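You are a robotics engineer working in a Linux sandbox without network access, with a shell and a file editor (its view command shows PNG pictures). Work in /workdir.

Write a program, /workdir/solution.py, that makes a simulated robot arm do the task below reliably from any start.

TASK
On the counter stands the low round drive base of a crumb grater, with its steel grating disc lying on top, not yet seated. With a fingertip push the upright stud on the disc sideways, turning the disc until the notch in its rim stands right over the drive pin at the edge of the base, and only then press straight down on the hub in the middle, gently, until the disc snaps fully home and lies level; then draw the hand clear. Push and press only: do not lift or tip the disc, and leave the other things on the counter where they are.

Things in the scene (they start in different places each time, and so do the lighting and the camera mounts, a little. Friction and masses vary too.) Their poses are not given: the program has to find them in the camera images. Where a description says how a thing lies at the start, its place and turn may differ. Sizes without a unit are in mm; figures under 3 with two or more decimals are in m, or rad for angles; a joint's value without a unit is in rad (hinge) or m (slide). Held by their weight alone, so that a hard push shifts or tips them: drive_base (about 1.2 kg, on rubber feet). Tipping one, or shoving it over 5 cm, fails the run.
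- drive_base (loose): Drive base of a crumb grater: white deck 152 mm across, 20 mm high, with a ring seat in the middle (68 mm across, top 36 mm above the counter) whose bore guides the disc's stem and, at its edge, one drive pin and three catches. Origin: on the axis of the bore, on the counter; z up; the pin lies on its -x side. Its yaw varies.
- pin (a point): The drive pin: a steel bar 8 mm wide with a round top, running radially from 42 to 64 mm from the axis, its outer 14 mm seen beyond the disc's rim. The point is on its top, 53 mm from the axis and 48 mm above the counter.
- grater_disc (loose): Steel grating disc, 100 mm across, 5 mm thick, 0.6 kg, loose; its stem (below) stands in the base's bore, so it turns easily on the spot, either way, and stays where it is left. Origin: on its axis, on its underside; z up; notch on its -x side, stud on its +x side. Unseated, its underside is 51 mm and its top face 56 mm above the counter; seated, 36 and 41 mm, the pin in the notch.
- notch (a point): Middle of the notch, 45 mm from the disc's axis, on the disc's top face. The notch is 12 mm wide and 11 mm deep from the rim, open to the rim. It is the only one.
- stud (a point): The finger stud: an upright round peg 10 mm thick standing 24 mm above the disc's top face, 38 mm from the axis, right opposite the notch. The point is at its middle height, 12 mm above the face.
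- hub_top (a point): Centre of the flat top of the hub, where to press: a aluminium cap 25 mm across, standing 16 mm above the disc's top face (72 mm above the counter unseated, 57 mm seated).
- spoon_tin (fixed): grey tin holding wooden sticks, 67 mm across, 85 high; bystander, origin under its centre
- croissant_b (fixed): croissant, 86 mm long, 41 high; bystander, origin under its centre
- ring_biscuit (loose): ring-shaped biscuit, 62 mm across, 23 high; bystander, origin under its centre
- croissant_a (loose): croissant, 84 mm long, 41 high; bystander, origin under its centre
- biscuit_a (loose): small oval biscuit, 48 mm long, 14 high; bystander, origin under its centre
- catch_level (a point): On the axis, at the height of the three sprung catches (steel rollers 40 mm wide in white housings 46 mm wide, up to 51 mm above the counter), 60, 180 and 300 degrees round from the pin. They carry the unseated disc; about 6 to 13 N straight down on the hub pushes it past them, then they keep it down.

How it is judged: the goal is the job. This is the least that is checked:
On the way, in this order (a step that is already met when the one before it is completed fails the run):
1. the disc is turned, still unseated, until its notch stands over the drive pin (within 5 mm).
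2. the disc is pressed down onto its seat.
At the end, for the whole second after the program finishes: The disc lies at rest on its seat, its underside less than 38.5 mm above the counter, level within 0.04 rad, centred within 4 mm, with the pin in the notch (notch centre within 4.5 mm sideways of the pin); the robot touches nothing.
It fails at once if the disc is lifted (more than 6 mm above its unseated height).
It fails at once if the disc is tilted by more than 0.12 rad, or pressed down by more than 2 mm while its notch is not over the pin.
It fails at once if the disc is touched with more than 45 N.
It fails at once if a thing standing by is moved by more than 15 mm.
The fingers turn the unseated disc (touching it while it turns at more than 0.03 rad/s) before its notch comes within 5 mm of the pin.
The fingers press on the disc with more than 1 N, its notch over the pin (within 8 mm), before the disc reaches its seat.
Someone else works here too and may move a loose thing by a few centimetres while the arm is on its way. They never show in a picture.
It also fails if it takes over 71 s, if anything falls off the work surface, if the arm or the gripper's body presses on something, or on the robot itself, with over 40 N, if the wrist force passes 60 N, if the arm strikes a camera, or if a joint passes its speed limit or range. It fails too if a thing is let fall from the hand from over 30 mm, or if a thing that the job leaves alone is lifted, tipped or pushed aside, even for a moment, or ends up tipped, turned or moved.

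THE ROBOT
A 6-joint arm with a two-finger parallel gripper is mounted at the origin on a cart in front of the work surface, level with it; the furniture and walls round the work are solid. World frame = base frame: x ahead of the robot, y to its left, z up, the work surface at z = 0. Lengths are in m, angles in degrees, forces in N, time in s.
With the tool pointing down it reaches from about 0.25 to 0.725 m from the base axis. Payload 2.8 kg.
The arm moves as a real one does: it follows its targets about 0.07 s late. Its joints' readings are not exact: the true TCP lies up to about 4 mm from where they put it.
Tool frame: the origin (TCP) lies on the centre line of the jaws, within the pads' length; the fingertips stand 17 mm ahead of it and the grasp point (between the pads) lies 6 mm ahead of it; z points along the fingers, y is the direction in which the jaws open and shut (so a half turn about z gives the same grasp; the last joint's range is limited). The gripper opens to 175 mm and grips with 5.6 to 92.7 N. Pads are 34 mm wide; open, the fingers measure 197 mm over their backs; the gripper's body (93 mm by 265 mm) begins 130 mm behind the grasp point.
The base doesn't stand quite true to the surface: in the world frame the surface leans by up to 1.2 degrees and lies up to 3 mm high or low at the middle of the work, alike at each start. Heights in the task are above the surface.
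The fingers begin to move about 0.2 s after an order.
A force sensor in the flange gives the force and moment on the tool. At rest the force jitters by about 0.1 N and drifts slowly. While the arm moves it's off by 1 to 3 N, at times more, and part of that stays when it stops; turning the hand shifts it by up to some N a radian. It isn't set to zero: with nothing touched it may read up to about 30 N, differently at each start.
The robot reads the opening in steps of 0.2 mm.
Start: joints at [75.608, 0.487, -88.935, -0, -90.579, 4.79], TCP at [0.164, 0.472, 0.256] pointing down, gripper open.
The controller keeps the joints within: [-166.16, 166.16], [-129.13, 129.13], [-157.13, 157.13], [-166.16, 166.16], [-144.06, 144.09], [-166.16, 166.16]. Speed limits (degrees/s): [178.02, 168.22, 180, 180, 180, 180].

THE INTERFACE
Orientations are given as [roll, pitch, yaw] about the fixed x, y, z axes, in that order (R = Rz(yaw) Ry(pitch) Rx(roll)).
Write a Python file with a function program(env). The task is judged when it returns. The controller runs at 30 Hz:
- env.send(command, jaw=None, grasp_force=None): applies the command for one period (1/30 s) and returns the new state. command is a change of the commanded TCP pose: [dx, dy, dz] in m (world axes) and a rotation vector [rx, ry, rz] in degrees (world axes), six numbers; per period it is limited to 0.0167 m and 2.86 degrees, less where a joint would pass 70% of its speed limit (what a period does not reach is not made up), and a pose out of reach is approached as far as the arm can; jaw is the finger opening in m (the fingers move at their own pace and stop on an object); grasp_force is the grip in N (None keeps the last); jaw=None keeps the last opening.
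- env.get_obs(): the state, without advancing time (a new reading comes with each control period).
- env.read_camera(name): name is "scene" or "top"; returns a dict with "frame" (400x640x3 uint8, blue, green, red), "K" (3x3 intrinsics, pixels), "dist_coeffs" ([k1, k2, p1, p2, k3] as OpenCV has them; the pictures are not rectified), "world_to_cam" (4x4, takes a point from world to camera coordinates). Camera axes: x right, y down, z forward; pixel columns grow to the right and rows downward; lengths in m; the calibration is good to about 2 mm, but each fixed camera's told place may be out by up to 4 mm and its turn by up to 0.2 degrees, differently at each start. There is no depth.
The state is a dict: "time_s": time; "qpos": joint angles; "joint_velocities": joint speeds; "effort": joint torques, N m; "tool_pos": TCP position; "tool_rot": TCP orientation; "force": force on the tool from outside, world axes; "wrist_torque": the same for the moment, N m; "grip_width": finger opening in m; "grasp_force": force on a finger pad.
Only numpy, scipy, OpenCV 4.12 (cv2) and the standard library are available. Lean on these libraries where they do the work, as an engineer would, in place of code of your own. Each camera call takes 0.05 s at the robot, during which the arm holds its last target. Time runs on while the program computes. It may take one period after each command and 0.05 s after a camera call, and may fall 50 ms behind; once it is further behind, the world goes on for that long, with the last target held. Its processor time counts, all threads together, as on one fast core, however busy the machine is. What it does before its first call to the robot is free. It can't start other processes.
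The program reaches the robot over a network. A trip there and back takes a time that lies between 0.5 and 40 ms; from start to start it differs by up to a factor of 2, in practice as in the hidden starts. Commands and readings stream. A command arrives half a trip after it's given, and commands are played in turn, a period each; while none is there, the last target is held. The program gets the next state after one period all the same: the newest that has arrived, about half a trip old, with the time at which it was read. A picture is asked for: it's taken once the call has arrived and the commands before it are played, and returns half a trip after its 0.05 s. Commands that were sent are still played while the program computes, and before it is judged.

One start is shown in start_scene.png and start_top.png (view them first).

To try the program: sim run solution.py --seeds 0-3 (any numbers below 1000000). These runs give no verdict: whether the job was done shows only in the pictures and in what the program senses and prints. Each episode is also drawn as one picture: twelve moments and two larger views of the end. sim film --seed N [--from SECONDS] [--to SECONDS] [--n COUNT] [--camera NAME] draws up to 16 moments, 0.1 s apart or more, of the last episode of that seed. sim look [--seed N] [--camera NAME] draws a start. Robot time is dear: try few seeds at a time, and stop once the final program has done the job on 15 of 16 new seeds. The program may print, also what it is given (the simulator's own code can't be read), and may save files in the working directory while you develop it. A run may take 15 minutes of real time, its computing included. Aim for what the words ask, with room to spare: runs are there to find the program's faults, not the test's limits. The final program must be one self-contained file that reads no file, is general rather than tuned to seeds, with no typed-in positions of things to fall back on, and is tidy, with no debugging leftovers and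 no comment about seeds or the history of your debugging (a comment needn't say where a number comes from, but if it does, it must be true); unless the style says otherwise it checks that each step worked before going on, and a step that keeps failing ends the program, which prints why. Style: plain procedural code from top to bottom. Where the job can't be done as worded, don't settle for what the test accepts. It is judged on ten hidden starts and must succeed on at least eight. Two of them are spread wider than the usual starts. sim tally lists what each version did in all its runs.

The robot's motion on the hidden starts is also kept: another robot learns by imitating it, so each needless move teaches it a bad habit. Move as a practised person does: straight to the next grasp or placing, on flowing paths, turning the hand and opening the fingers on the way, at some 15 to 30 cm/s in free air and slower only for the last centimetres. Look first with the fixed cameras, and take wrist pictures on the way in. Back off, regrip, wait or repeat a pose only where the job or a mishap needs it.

View /workdir/start_scene.png

View /workdir/start_top.png

```bash
cd /workdir; ls -la; sim --help; sim run --help; sim look --help; sim film --help; nproc; python3 -V
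```

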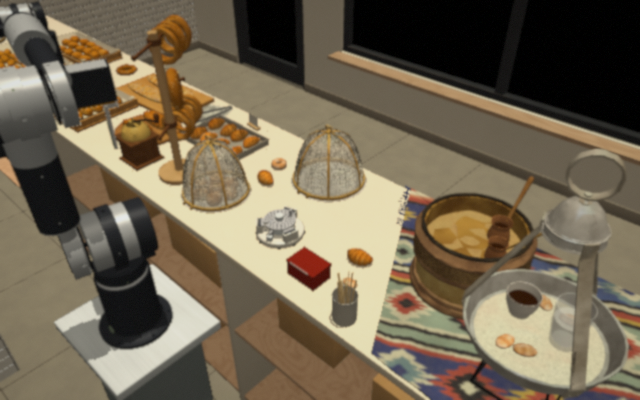

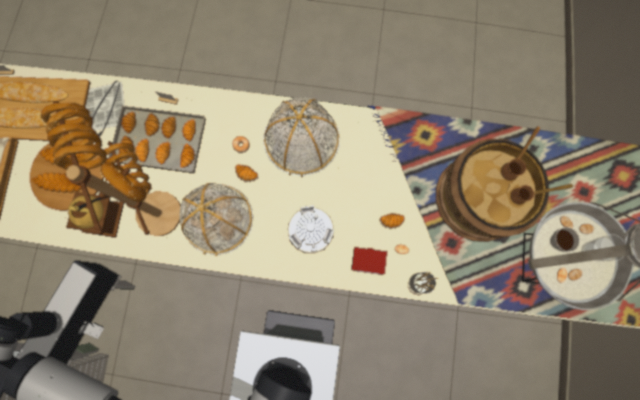

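```text
total 692
drwxr-xr-x  3 agent agent   4096 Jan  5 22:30 .
drwxr-xr-x 23 root  root    4096 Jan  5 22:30 ..
drwxr-xr-x  2 agent agent   4096 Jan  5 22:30 pics
-rw-r--r--  1 agent agent 355510 Jan  1  1970 start_scene.png
-rw-r--r--  1 agent agent 339003 Jan  1  1970 start_top.png
usage: sim [-h] {run,look,film,tally} ...

positional arguments:
  {run,look,film,tally}

options:
  -h, --help            show this help message and exit
usage: sim run [-h] [--seeds SEEDS] [--film] program

positional arguments:
  program

options:
  -h, --help     show this help message and exit
  --seeds SEEDS
  --film
usage: sim look [-h] [--seed SEED] [--camera CAMERA]

options:
  -h, --help       show this help message and exit
  --seed SEED
  --camera CAMERA
usage: sim film [-h] [--seed SEED] [--from START] [--to STOP] [--n N]
                [--camera CAMERA]

options:
  -h, --help       show this help message and exit
  --seed SEED
  --from START
  --to STOP
  --n N
  --camera CAMERA
4
Python 3.13.15
```

```bash
cd /workdir; mkdir -p dev data; cat > dev/grab.py <<'E'
import numpy as np, pickle, time
def program(env):
    o=env.get_obs(); print(o)
    d={'obs':o}
    for n in ('scene','top'):
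        d[n]=[env.read_camera(n) for _ in range(4)]
        c=d[n][0]; print(n,c['K'],c['dist_coeffs'],np.linalg.inv(c['world_to_cam']))
    pickle.dump(d,open('/workdir/data/g_%d.pkl'%(time.time_ns()),'wb'))
E
time sim run dev/grab.py --seeds 0-3; ls data pics; sim look --seed 5
```

```text
seed 0: ran (1.82 s)
  peaks (forces smoothed over 0.04 s; joint_speed as a share of its limit): {'wrist_N': 0.04, 'joint_speed': 0.0}
  printed:
    {'time_s': 0.0, 'qpos': array([ 7.56069757e+01,  5.11625217e-01, -8.89794863e+01,  6.55626672e-03,
           -9.05782868e+01,  4.78879063e+00]), 'joint_velocities': array([ 0.00735984, -0.00432251, -0.05016409, -0.03743895, -0.03459152,
           -0.01790663]), 'effort': array([ 1.28803531e-01, -2.63126583e+01,  2.55854529e+01, -1.23232239e+00,
           -8.84368069e-02,  1.21289527e-02]), 'tool_pos': array([0.16417901, 0.4719382 , 0.25490951]), 'tool_rot': array([-1.79999260e+02,  6.97033740e-02,  7.08182477e+01]), 'force': array([  9.16077526,  17.64940974, -29.56546504]), 'wrist_torque': array([ 0.44081337, -0.54485148, -0.18763713]), 'grasp_force': 0.0, 'grip_width': 0.174899}
    scene [[539.23843027   0.         306.388     ]
     [  0.         539.23843027 206.23009435]
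     [  0.           0.           1.        ]] [0.04259751 0.         0.         0.         0.        ] [[ 0.70260453 -0.43899797  0.56002469 -0.37452829]
     [-0.71092608 -0.39931508  0.5789055  -1.03599408]
     [-0.03051204 -0.80487779 -0.59265569  1.06512028]
     [ 0.          0.          0.          1.        ]]
    top [[415.29776849   0.         318.42738252]
     [  0.         415.29776849 201.12789295]
     [  0.           0.           1.        ]] [-0.06656127  0.          0.          0.          0.        ] [[-0.0032198  -0.978812    0.20473568  0.32248584]
     [-0.9999442   0.00521145  0.00918948 -0.04686342]
     [-0.01006175 -0.20469466 -0.97877416  1.35817131]
     [ 0.          0.          0.          1.        ]]
seed 1: ran (1.82 s)
  peaks (forces smoothed over 0.04 s; joint_speed as a share of its limit): {'wrist_N': 0.04, 'joint_speed': 0.0}
  printed:
    {'time_s': 0.0, 'qpos': array([ 7.56075092e+01,  5.12114160e-01, -8.89802303e+01,  6.02520874e-03,
           -9.05781361e+01,  4.79020181e+00]), 'joint_velocities': array([-0.01910925,  0.01433636, -0.04451869, -0.02310165,  0.03906371,
            0.01549129]), 'effort': array([  0.13540667, -26.35258743,  25.60052359,  -1.22780036,
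            -0.05478867,   0.02830484]), 'tool_pos': array([0.16417705, 0.47193469, 0.2548993 ]), 'tool_rot': array([-1.79999882e+02,  7.07375344e-02,  7.08173646e+01]), 'force': array([  2.64000333, -16.79546693,  -7.62303934]), 'wrist_torque': array([-0.17931552,  0.06848954, -0.19833578]), 'grasp_force': 0.0, 'grip_width': 0.174899}
    scene [[539.23843027   0.         306.388     ]
     [  0.         539.23843027 206.23009435]
     [  0.           0.           1.        ]] [0.04259751 0.         0.         0.         0.        ] [[ 0.7101887  -0.41930478  0.56552233 -0.35924219]
     [-0.7039696  -0.41420897  0.57693824 -1.0182462 ]
     [-0.00766854 -0.80784555 -0.58934435  1.06996786]
     [ 0.          0.          0.          1.        ]]
    top [[415.29776849   0.         318.42738252]
     [  0.         415.29776849 201.12789295]
     [  0.           0.           1.        ]] [-0.06656127  0.          0.          0.          0.        ] [[-0.01909324 -0.98338701  0.18051438  0.32474801]
     [-0.99979596  0.01996981  0.00303969 -0.05827592]
     [-0.00659403 -0.18041951 -0.98356765  1.35515713]
     [ 0.          0.          0.          1.        ]]
seed 2: ran (1.8 s)
  peaks (forces smoothed over 0.04 s; joint_speed as a share of its limit): {'wrist_N': 0.04, 'joint_speed': 0.0}
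  printed:
    {'time_s': 0.0, 'qpos': array([ 7.56082273e+01,  5.12132421e-01, -8.89798872e+01,  6.50651478e-03,
           -9.05787166e+01,  4.79062983e+00]), 'joint_velocities': array([-0.02388247, -0.00956156,  0.01250759, -0.00769838,  0.02051699,
           -0.04605153]), 'effort': array([ 1.28912919e-01, -2.63794282e+01,  2.55842630e+01, -1.23292941e+00,
           -8.56738438e-02, -2.19849645e-02]), 'tool_pos': array([0.16416755, 0.47193597, 0.25490168]), 'tool_rot': array([-1.79999424e+02,  7.10324149e-02,  7.08176596e+01]), 'force': array([ -0.68454842,  -6.42497301, -25.36423788]), 'wrist_torque': array([ 0.2187667 ,  0.34630273, -0.09219816]), 'grasp_force': 0.0, 'grip_width': 0.174899}
    scene [[539.23843027   0.         306.388     ]
     [  0.         539.23843027 206.23009435]
     [  0.           0.           1.        ]] [0.04259751 0.         0.         0.         0.        ] [[ 0.71417296 -0.41675735  0.56237914 -0.37859661]
     [-0.6999683  -0.42387276  0.57478367 -1.03802361]
     [-0.00116812 -0.80414252 -0.59443539  1.07565637]
     [ 0.          0.          0.          1.        ]]
    top [[415.29776849   0.         318.42738252]
     [  0.         415.29776849 201.12789295]
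     [  0.           0.           1.        ]] [-0.06656127  0.          0.          0.          0.        ] [[-0.02855466 -0.97961045  0.19886679  0.30915526]
     [-0.99940617  0.03181704  0.01322796 -0.06514125]
     [-0.0192856  -0.19837098 -0.97993725  1.3816513 ]
     [ 0.          0.          0.          1.        ]]
seed 3: ran (1.82 s)
  peaks (forces smoothed over 0.04 s; joint_speed as a share of its limit): {'wrist_N': 0.04, 'joint_speed': 0.0}
  printed:
    {'time_s': 0.0, 'qpos': array([ 7.56077099e+01,  5.12036425e-01, -8.89804201e+01,  6.44588432e-03,
           -9.05774180e+01,  4.78992069e+00]), 'joint_velocities': array([-3.01860221e-02,  2.67134715e-02, -7.64414298e-03, -7.90464759e-05,
           -1.02374269e-02, -3.70628653e-02]), 'effort': array([ 1.03427486e-01, -2.64245235e+01,  2.55774030e+01, -1.19876778e+00,
           -7.13049297e-02, -4.41764188e-03]), 'tool_pos': array([0.16417353, 0.47193952, 0.25489796]), 'tool_rot': array([-1.79999412e+02,  7.01687209e-02,  7.08178506e+01]), 'force': array([ 8.32142849, -0.03694255,  0.77031338]), 'wrist_torque': array([-0.00282708, -0.10881519, -0.05204808]), 'grasp_force': 0.0, 'grip_width': 0.174899}
    scene [[539.23843027   0.         306.388     ]
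     [  0.         539.23843027 206.23009435]
     [  0.           0.           1.        ]] [0.04259751 0.         0.         0.         0.        ] [[ 0.73104153 -0.39299247  0.55779494 -0.36971201]
     [-0.68212156 -0.44126387  0.58309209 -1.02684616]
     [ 0.01698395 -0.80674849 -0.59065085  1.07993821]
     [ 0.          0.          0.          1.        ]]
    top [[415.29776849   0.         318.42738252]
     [  0.         415.29776849 201.12789295]
     [  0.           0.           1.        ]] [-0.06656127  0.          0.          0.          0.        ] [[-0.01232515 -0.98219069  0.1874821   0.32465772]
     [-0.99977151  0.01537956  0.01484582 -0.06564006]
     [-0.01746482 -0.18725628 -0.98215582  1.37704921]
     [ 0.          0.          0.          1.        ]]
4 run
data:
g_1799188276630748716.pkl
g_1799188276984297907.pkl
g_1799188276985872633.pkl
g_1799188277797757198.pkl

pics:
picture: /workdir/pics/look_1.png

real	0m19.877s
user	0m0.029s
sys	0m0.020s
```

```bash
cd /workdir; cat > dev/show.py <<'E'
import pickle,glob,cv2,numpy as np
fs=sorted(glob.glob('data/g_*.pkl'))
rows=[]
for f in fs:
    d=pickle.load(open(f,'rb'))
    rows.append(np.hstack([d[n][0]['frame'] for n in('scene','top')]))
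    print([np.std(d[n][0]['frame'].astype(float)-d[n][1]['frame'])/1.414 for n in('scene','top')])
cv2.imwrite('pics/all.png',np.vstack(rows))
E
python3 dev/show.py; python3 -c "
import cv2;print(cv2.imread('pics/look_1.png').shape)"
```

View /workdir/pics/all.png

View /workdir/pics/look_1.png

```text
[np.float64(0.8156495459098164), np.float64(0.9202375346888853)]
[np.float64(0.8173538354612416), np.float64(0.9055911188575244)]
[np.float64(0.8126059703987004), np.float64(0.9329778901914428)]
[np.float64(0.8337756887763572), np.float64(0.9085656991331338)]
(400, 640, 3)
```

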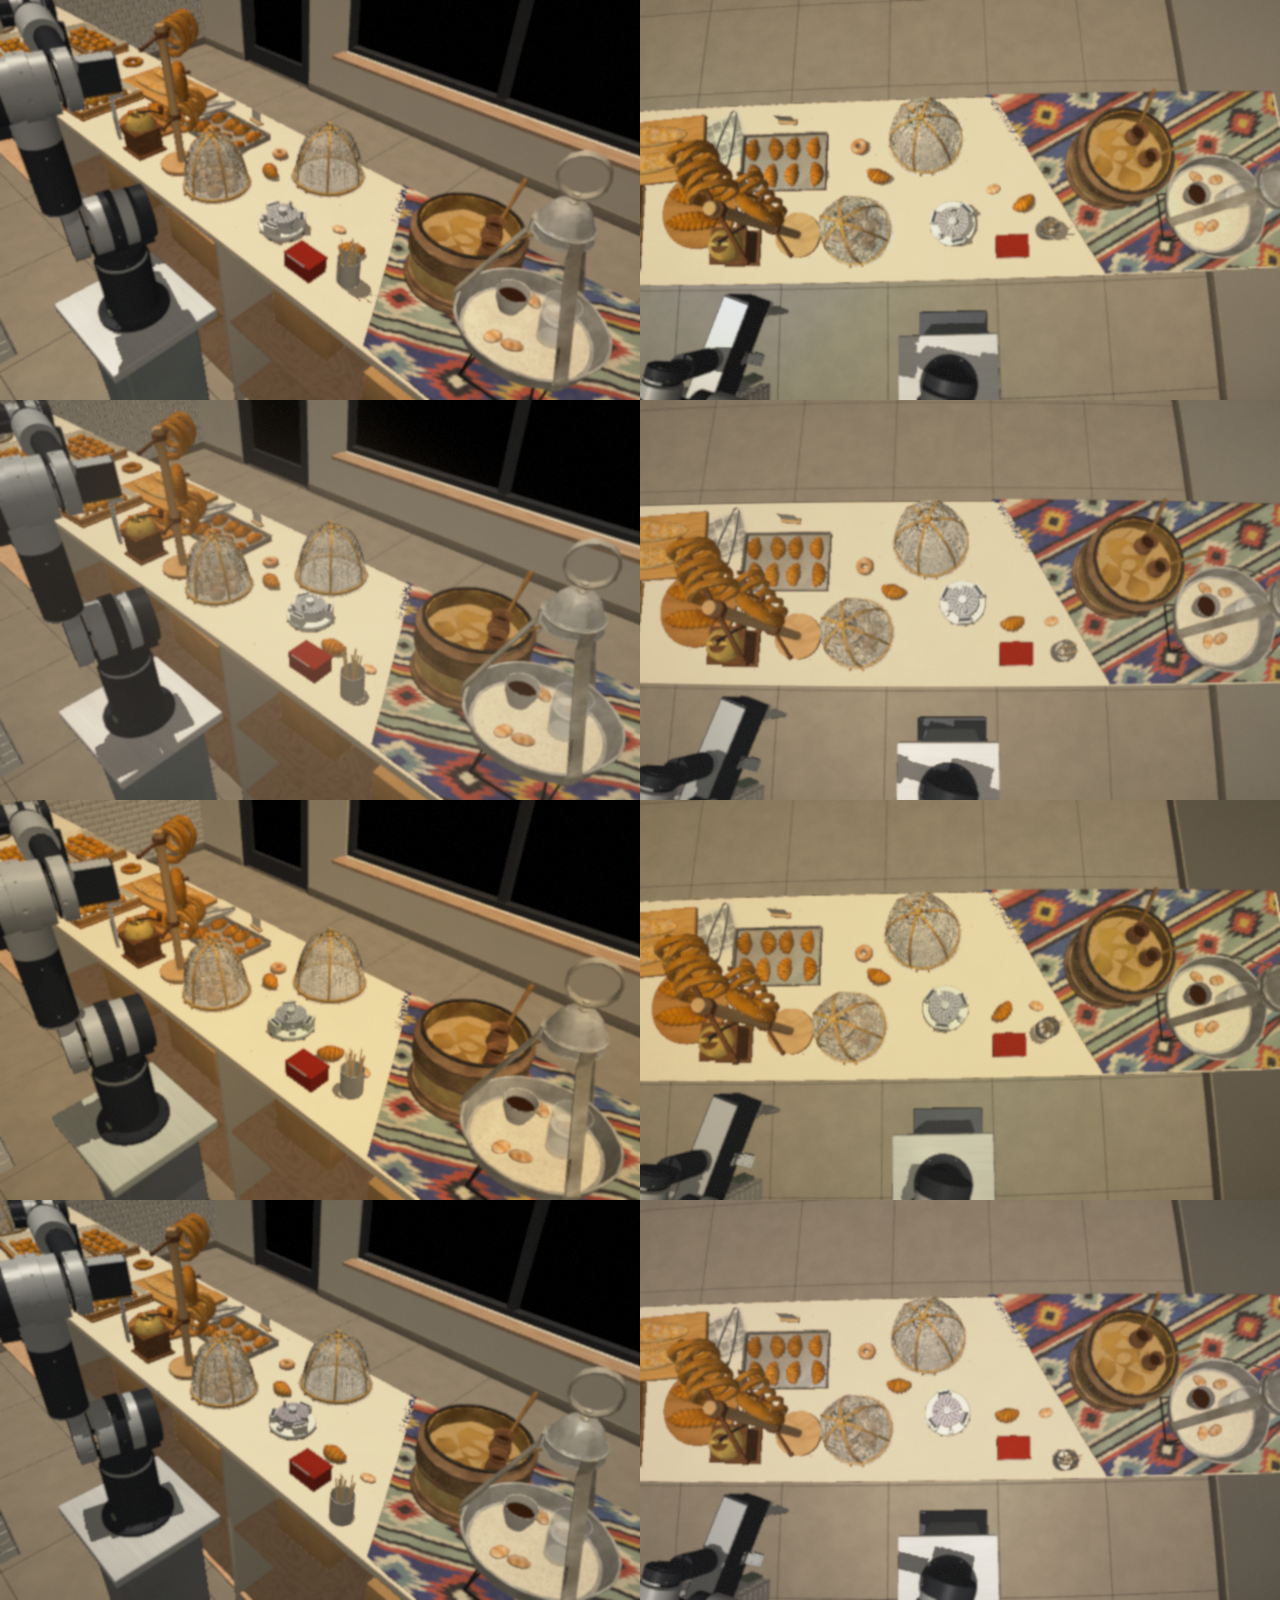

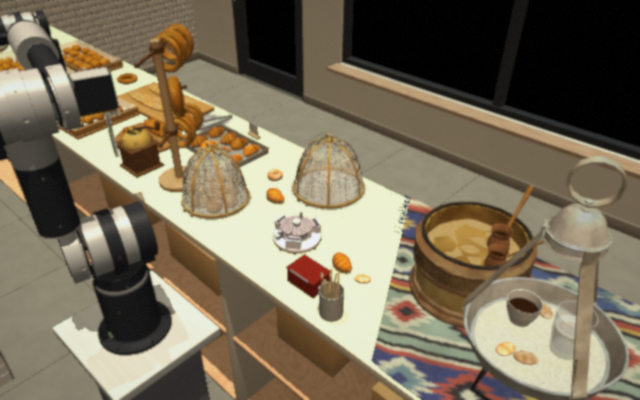

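```bash
cd /workdir; cat > dev/zoom.py <<'E'
import pickle,glob,cv2,numpy as np
fs=sorted(glob.glob('data/g_*.pkl'))
tops=[(313,224),(322,205),(305,210),(308,213)]
def proj(c,P):
    T=c['world_to_cam'];return cv2.projectPoints(np.array(P,float).reshape(-1,3),cv2.Rodrigues(T[:3,:3])[0],T[:3,3],c['K'],np.array(c['dist_coeffs']))[0].reshape(-1,2)
def back(c,uv,z):
    n=cv2.undistortPoints(np.array([[uv]],float),c['K'],np.array(c['dist_coeffs']))[0,0];T=np.linalg.inv(c['world_to_cam']);d=T[:3,:3]@[*n,1];return T[:3,3]+d*(z-T[2,3])/d[2]
rows=[]
for f,t in zip(fs,tops):
    d=pickle.load(open(f,'rb'));P=back(d['top'][0],t,.02);print(P);P[2]=.035
    r=[]
    for n in('scene','top'):
        im=np.mean([c['frame'] for c in d[n]],0).astype(np.float32);u,v=proj(d[n][0],P)[0].round().astype(int)
        r.append(cv2.resize(im[v-30:v+30,u-30:u+30],None,fx=8,fy=8,interpolation=cv2.INTER_CUBIC))
    rows.append(np.vstack(r))
cv2.imwrite('pics/all.png',np.hstack(rows))
E
python3 dev/zoom.py
```

View /workdir/pics/all.png

```text
[ 0.50884711 -0.02659281  0.02      ]
[ 0.58933951 -0.04599577  0.02      ]
[ 0.5413051  -0.00986485  0.02      ]
[ 0.54423234 -0.01011033  0.02      ]
[ WARN:0@0.119] global loadsave.cpp:1063 imwrite_ Unsupported depth image for selected encoder is fallbacked to CV_8U.
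```

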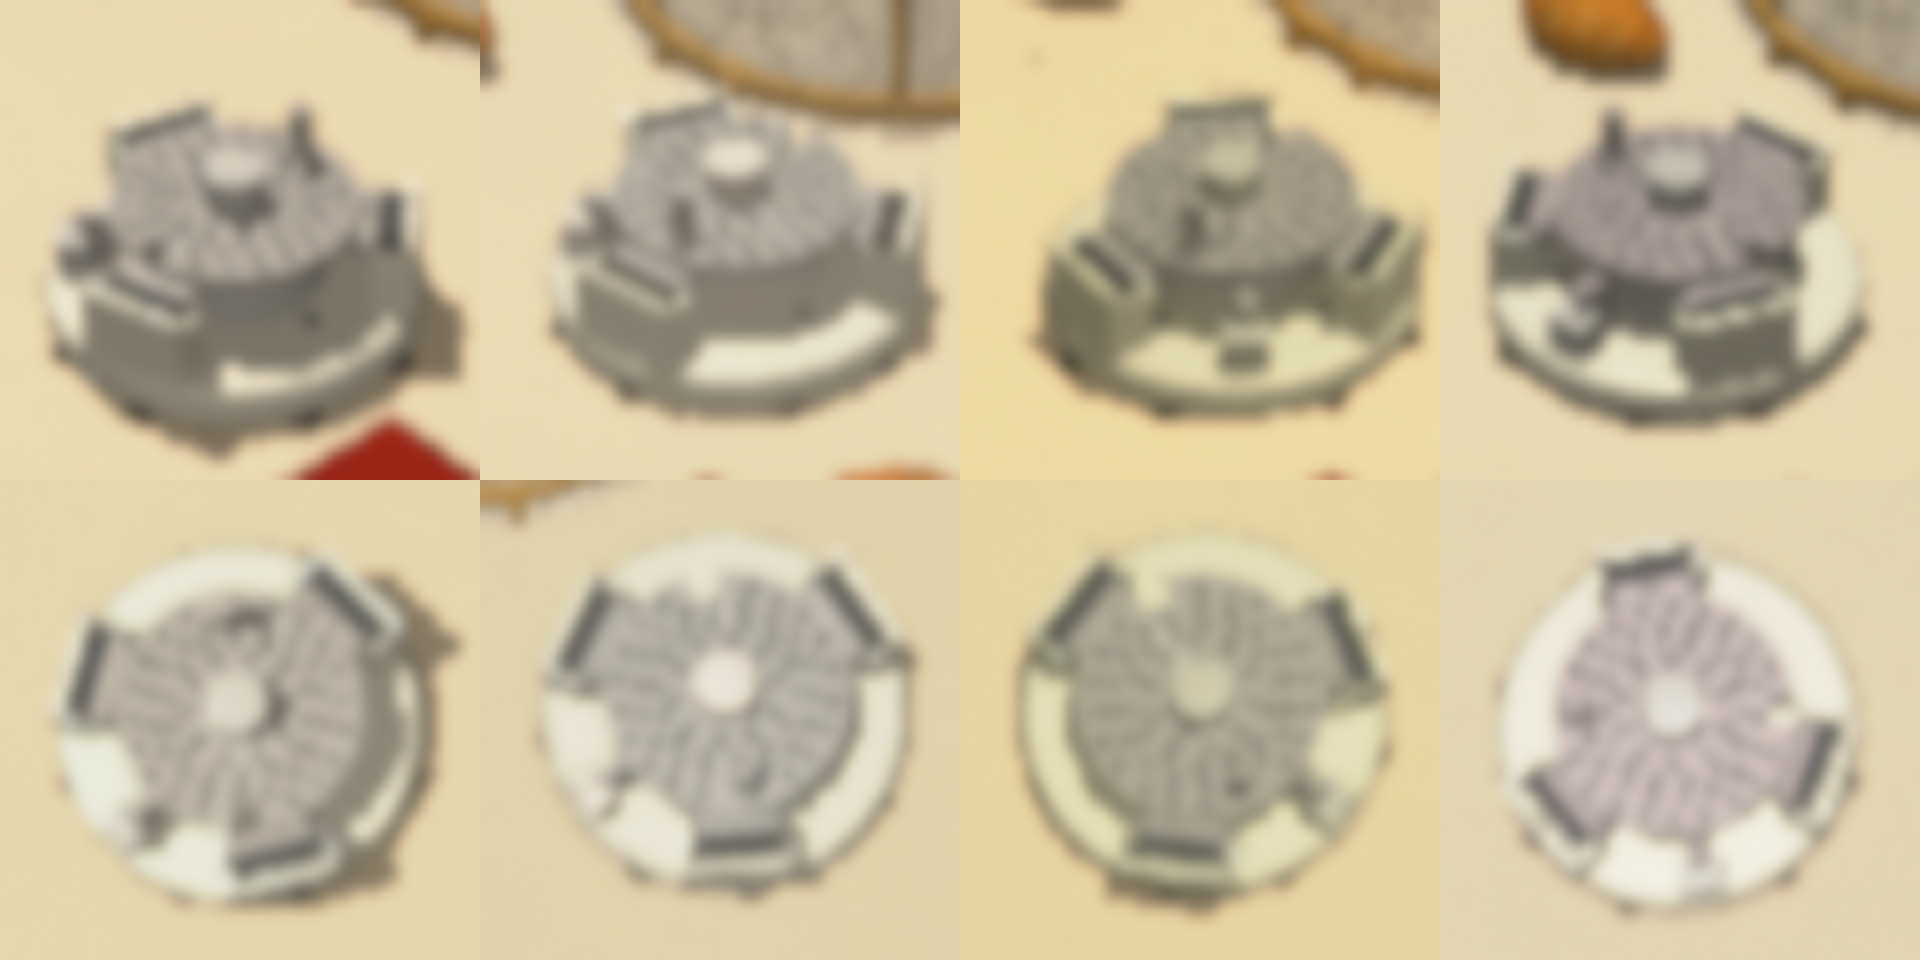

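```bash
cd /workdir; cat > dev/util.py <<'E'
import pickle,glob,cv2,numpy as np
def proj(c,P):
    T=c['world_to_cam'];return cv2.projectPoints(np.array(P,float).reshape(-1,3),cv2.Rodrigues(T[:3,:3])[0],T[:3,3],c['K'],np.array(c['dist_coeffs']))[0].reshape(-1,2)
def back(c,uv,z):
    n=cv2.undistortPoints(np.array([[uv]],float),c['K'],np.array(c['dist_coeffs']))[0,0];T=np.linalg.inv(c['world_to_cam']);d=T[:3,:3]@[*n,1];return T[:3,3]+d*(z-T[2,3])/d[2]
def tri(a,ua,b,ub):
    from scipy.optimize import least_squares
    r=least_squares(lambda P:np.r_[proj(a,P)[0]-ua,proj(b,P)[0]-ub],[.5,0,0]);return r.x.round(4),r.fun.round(1)
E
cat > dev/t.py <<'E'
from util import *
d=pickle.load(open(sorted(glob.glob('data/g_*.pkl'))[0],'rb'));s=d['scene'][0];t=d['top'][0]
print(np.linalg.inv(t['world_to_cam'])[:3,3])
for n,a,b in [('dome1',(215,126),(203,238)),('dome2',(331,122),(283,122)),('pole',(161,30),(70,208)),('polebase',(180,165),(157,232)),('sticks',(351,243),(420,235)),('box',(305,256),(373,247))]: print(n,tri(s,a,t,b))
P=back(t,(313,224),.02);P[2]=.035
us=proj(s,P)[0].round()-30;ut=proj(t,P)[0].round()-30
f=lambda o,p:o+(np.array(p)+.5)/8-.5
print('hub',tri(s,f(us,(236,166)),t,f(ut,(234,222))))
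print('stud',tri(s,f(us,(301,112)),t,f(ut,(240,137))))
print('pin',back(t,f(ut,(148,335)),.045))
cv2.imwrite('pics/all.png',np.vstack([cv2.resize(s['frame'][0:220,0:400],None,fx=3,fy=3,interpolation=cv2.INTER_CUBIC),cv2.resize(t['frame'][90:400,0:400],None,fx=3,fy=3,interpolation=cv2.INTER_CUBIC)]))
E
python3 dev/t.py
```

View /workdir/pics/all.png

```text
[ 0.30915526 -0.06514125  1.3816513 ]
dome1 (array([0.4566, 0.2562, 0.2711]), array([-7.2,  0.5,  3.5, -5.2]))
dome2 (array([0.7837, 0.0436, 0.2442]), array([-2.1,  0.5,  1.1, -1.5]))
pole (array([0.4889, 0.5008, 0.5053]), array([ 0.3,  0. , -0.1,  0.2]))
polebase (array([ 0.4926,  0.5115, -0.0007]), array([ 3. , -0.1, -1.5,  2.3]))
sticks (array([ 0.4504, -0.3493,  0.1623]), array([-2. ,  0.5,  1.3, -1.9]))
box (array([ 0.4223, -0.2159,  0.0519]), array([ 0.6, -0.1, -0.4,  0.5]))
hub (array([ 0.5113, -0.0232,  0.0719]), array([ 0.7, -0.1, -0.4,  0.6]))
stud (array([ 0.5434, -0.0267,  0.0835]), array([ 0.8, -0.1, -0.5,  0.7]))
pin [0.47229562 0.0122226  0.045     ]
```

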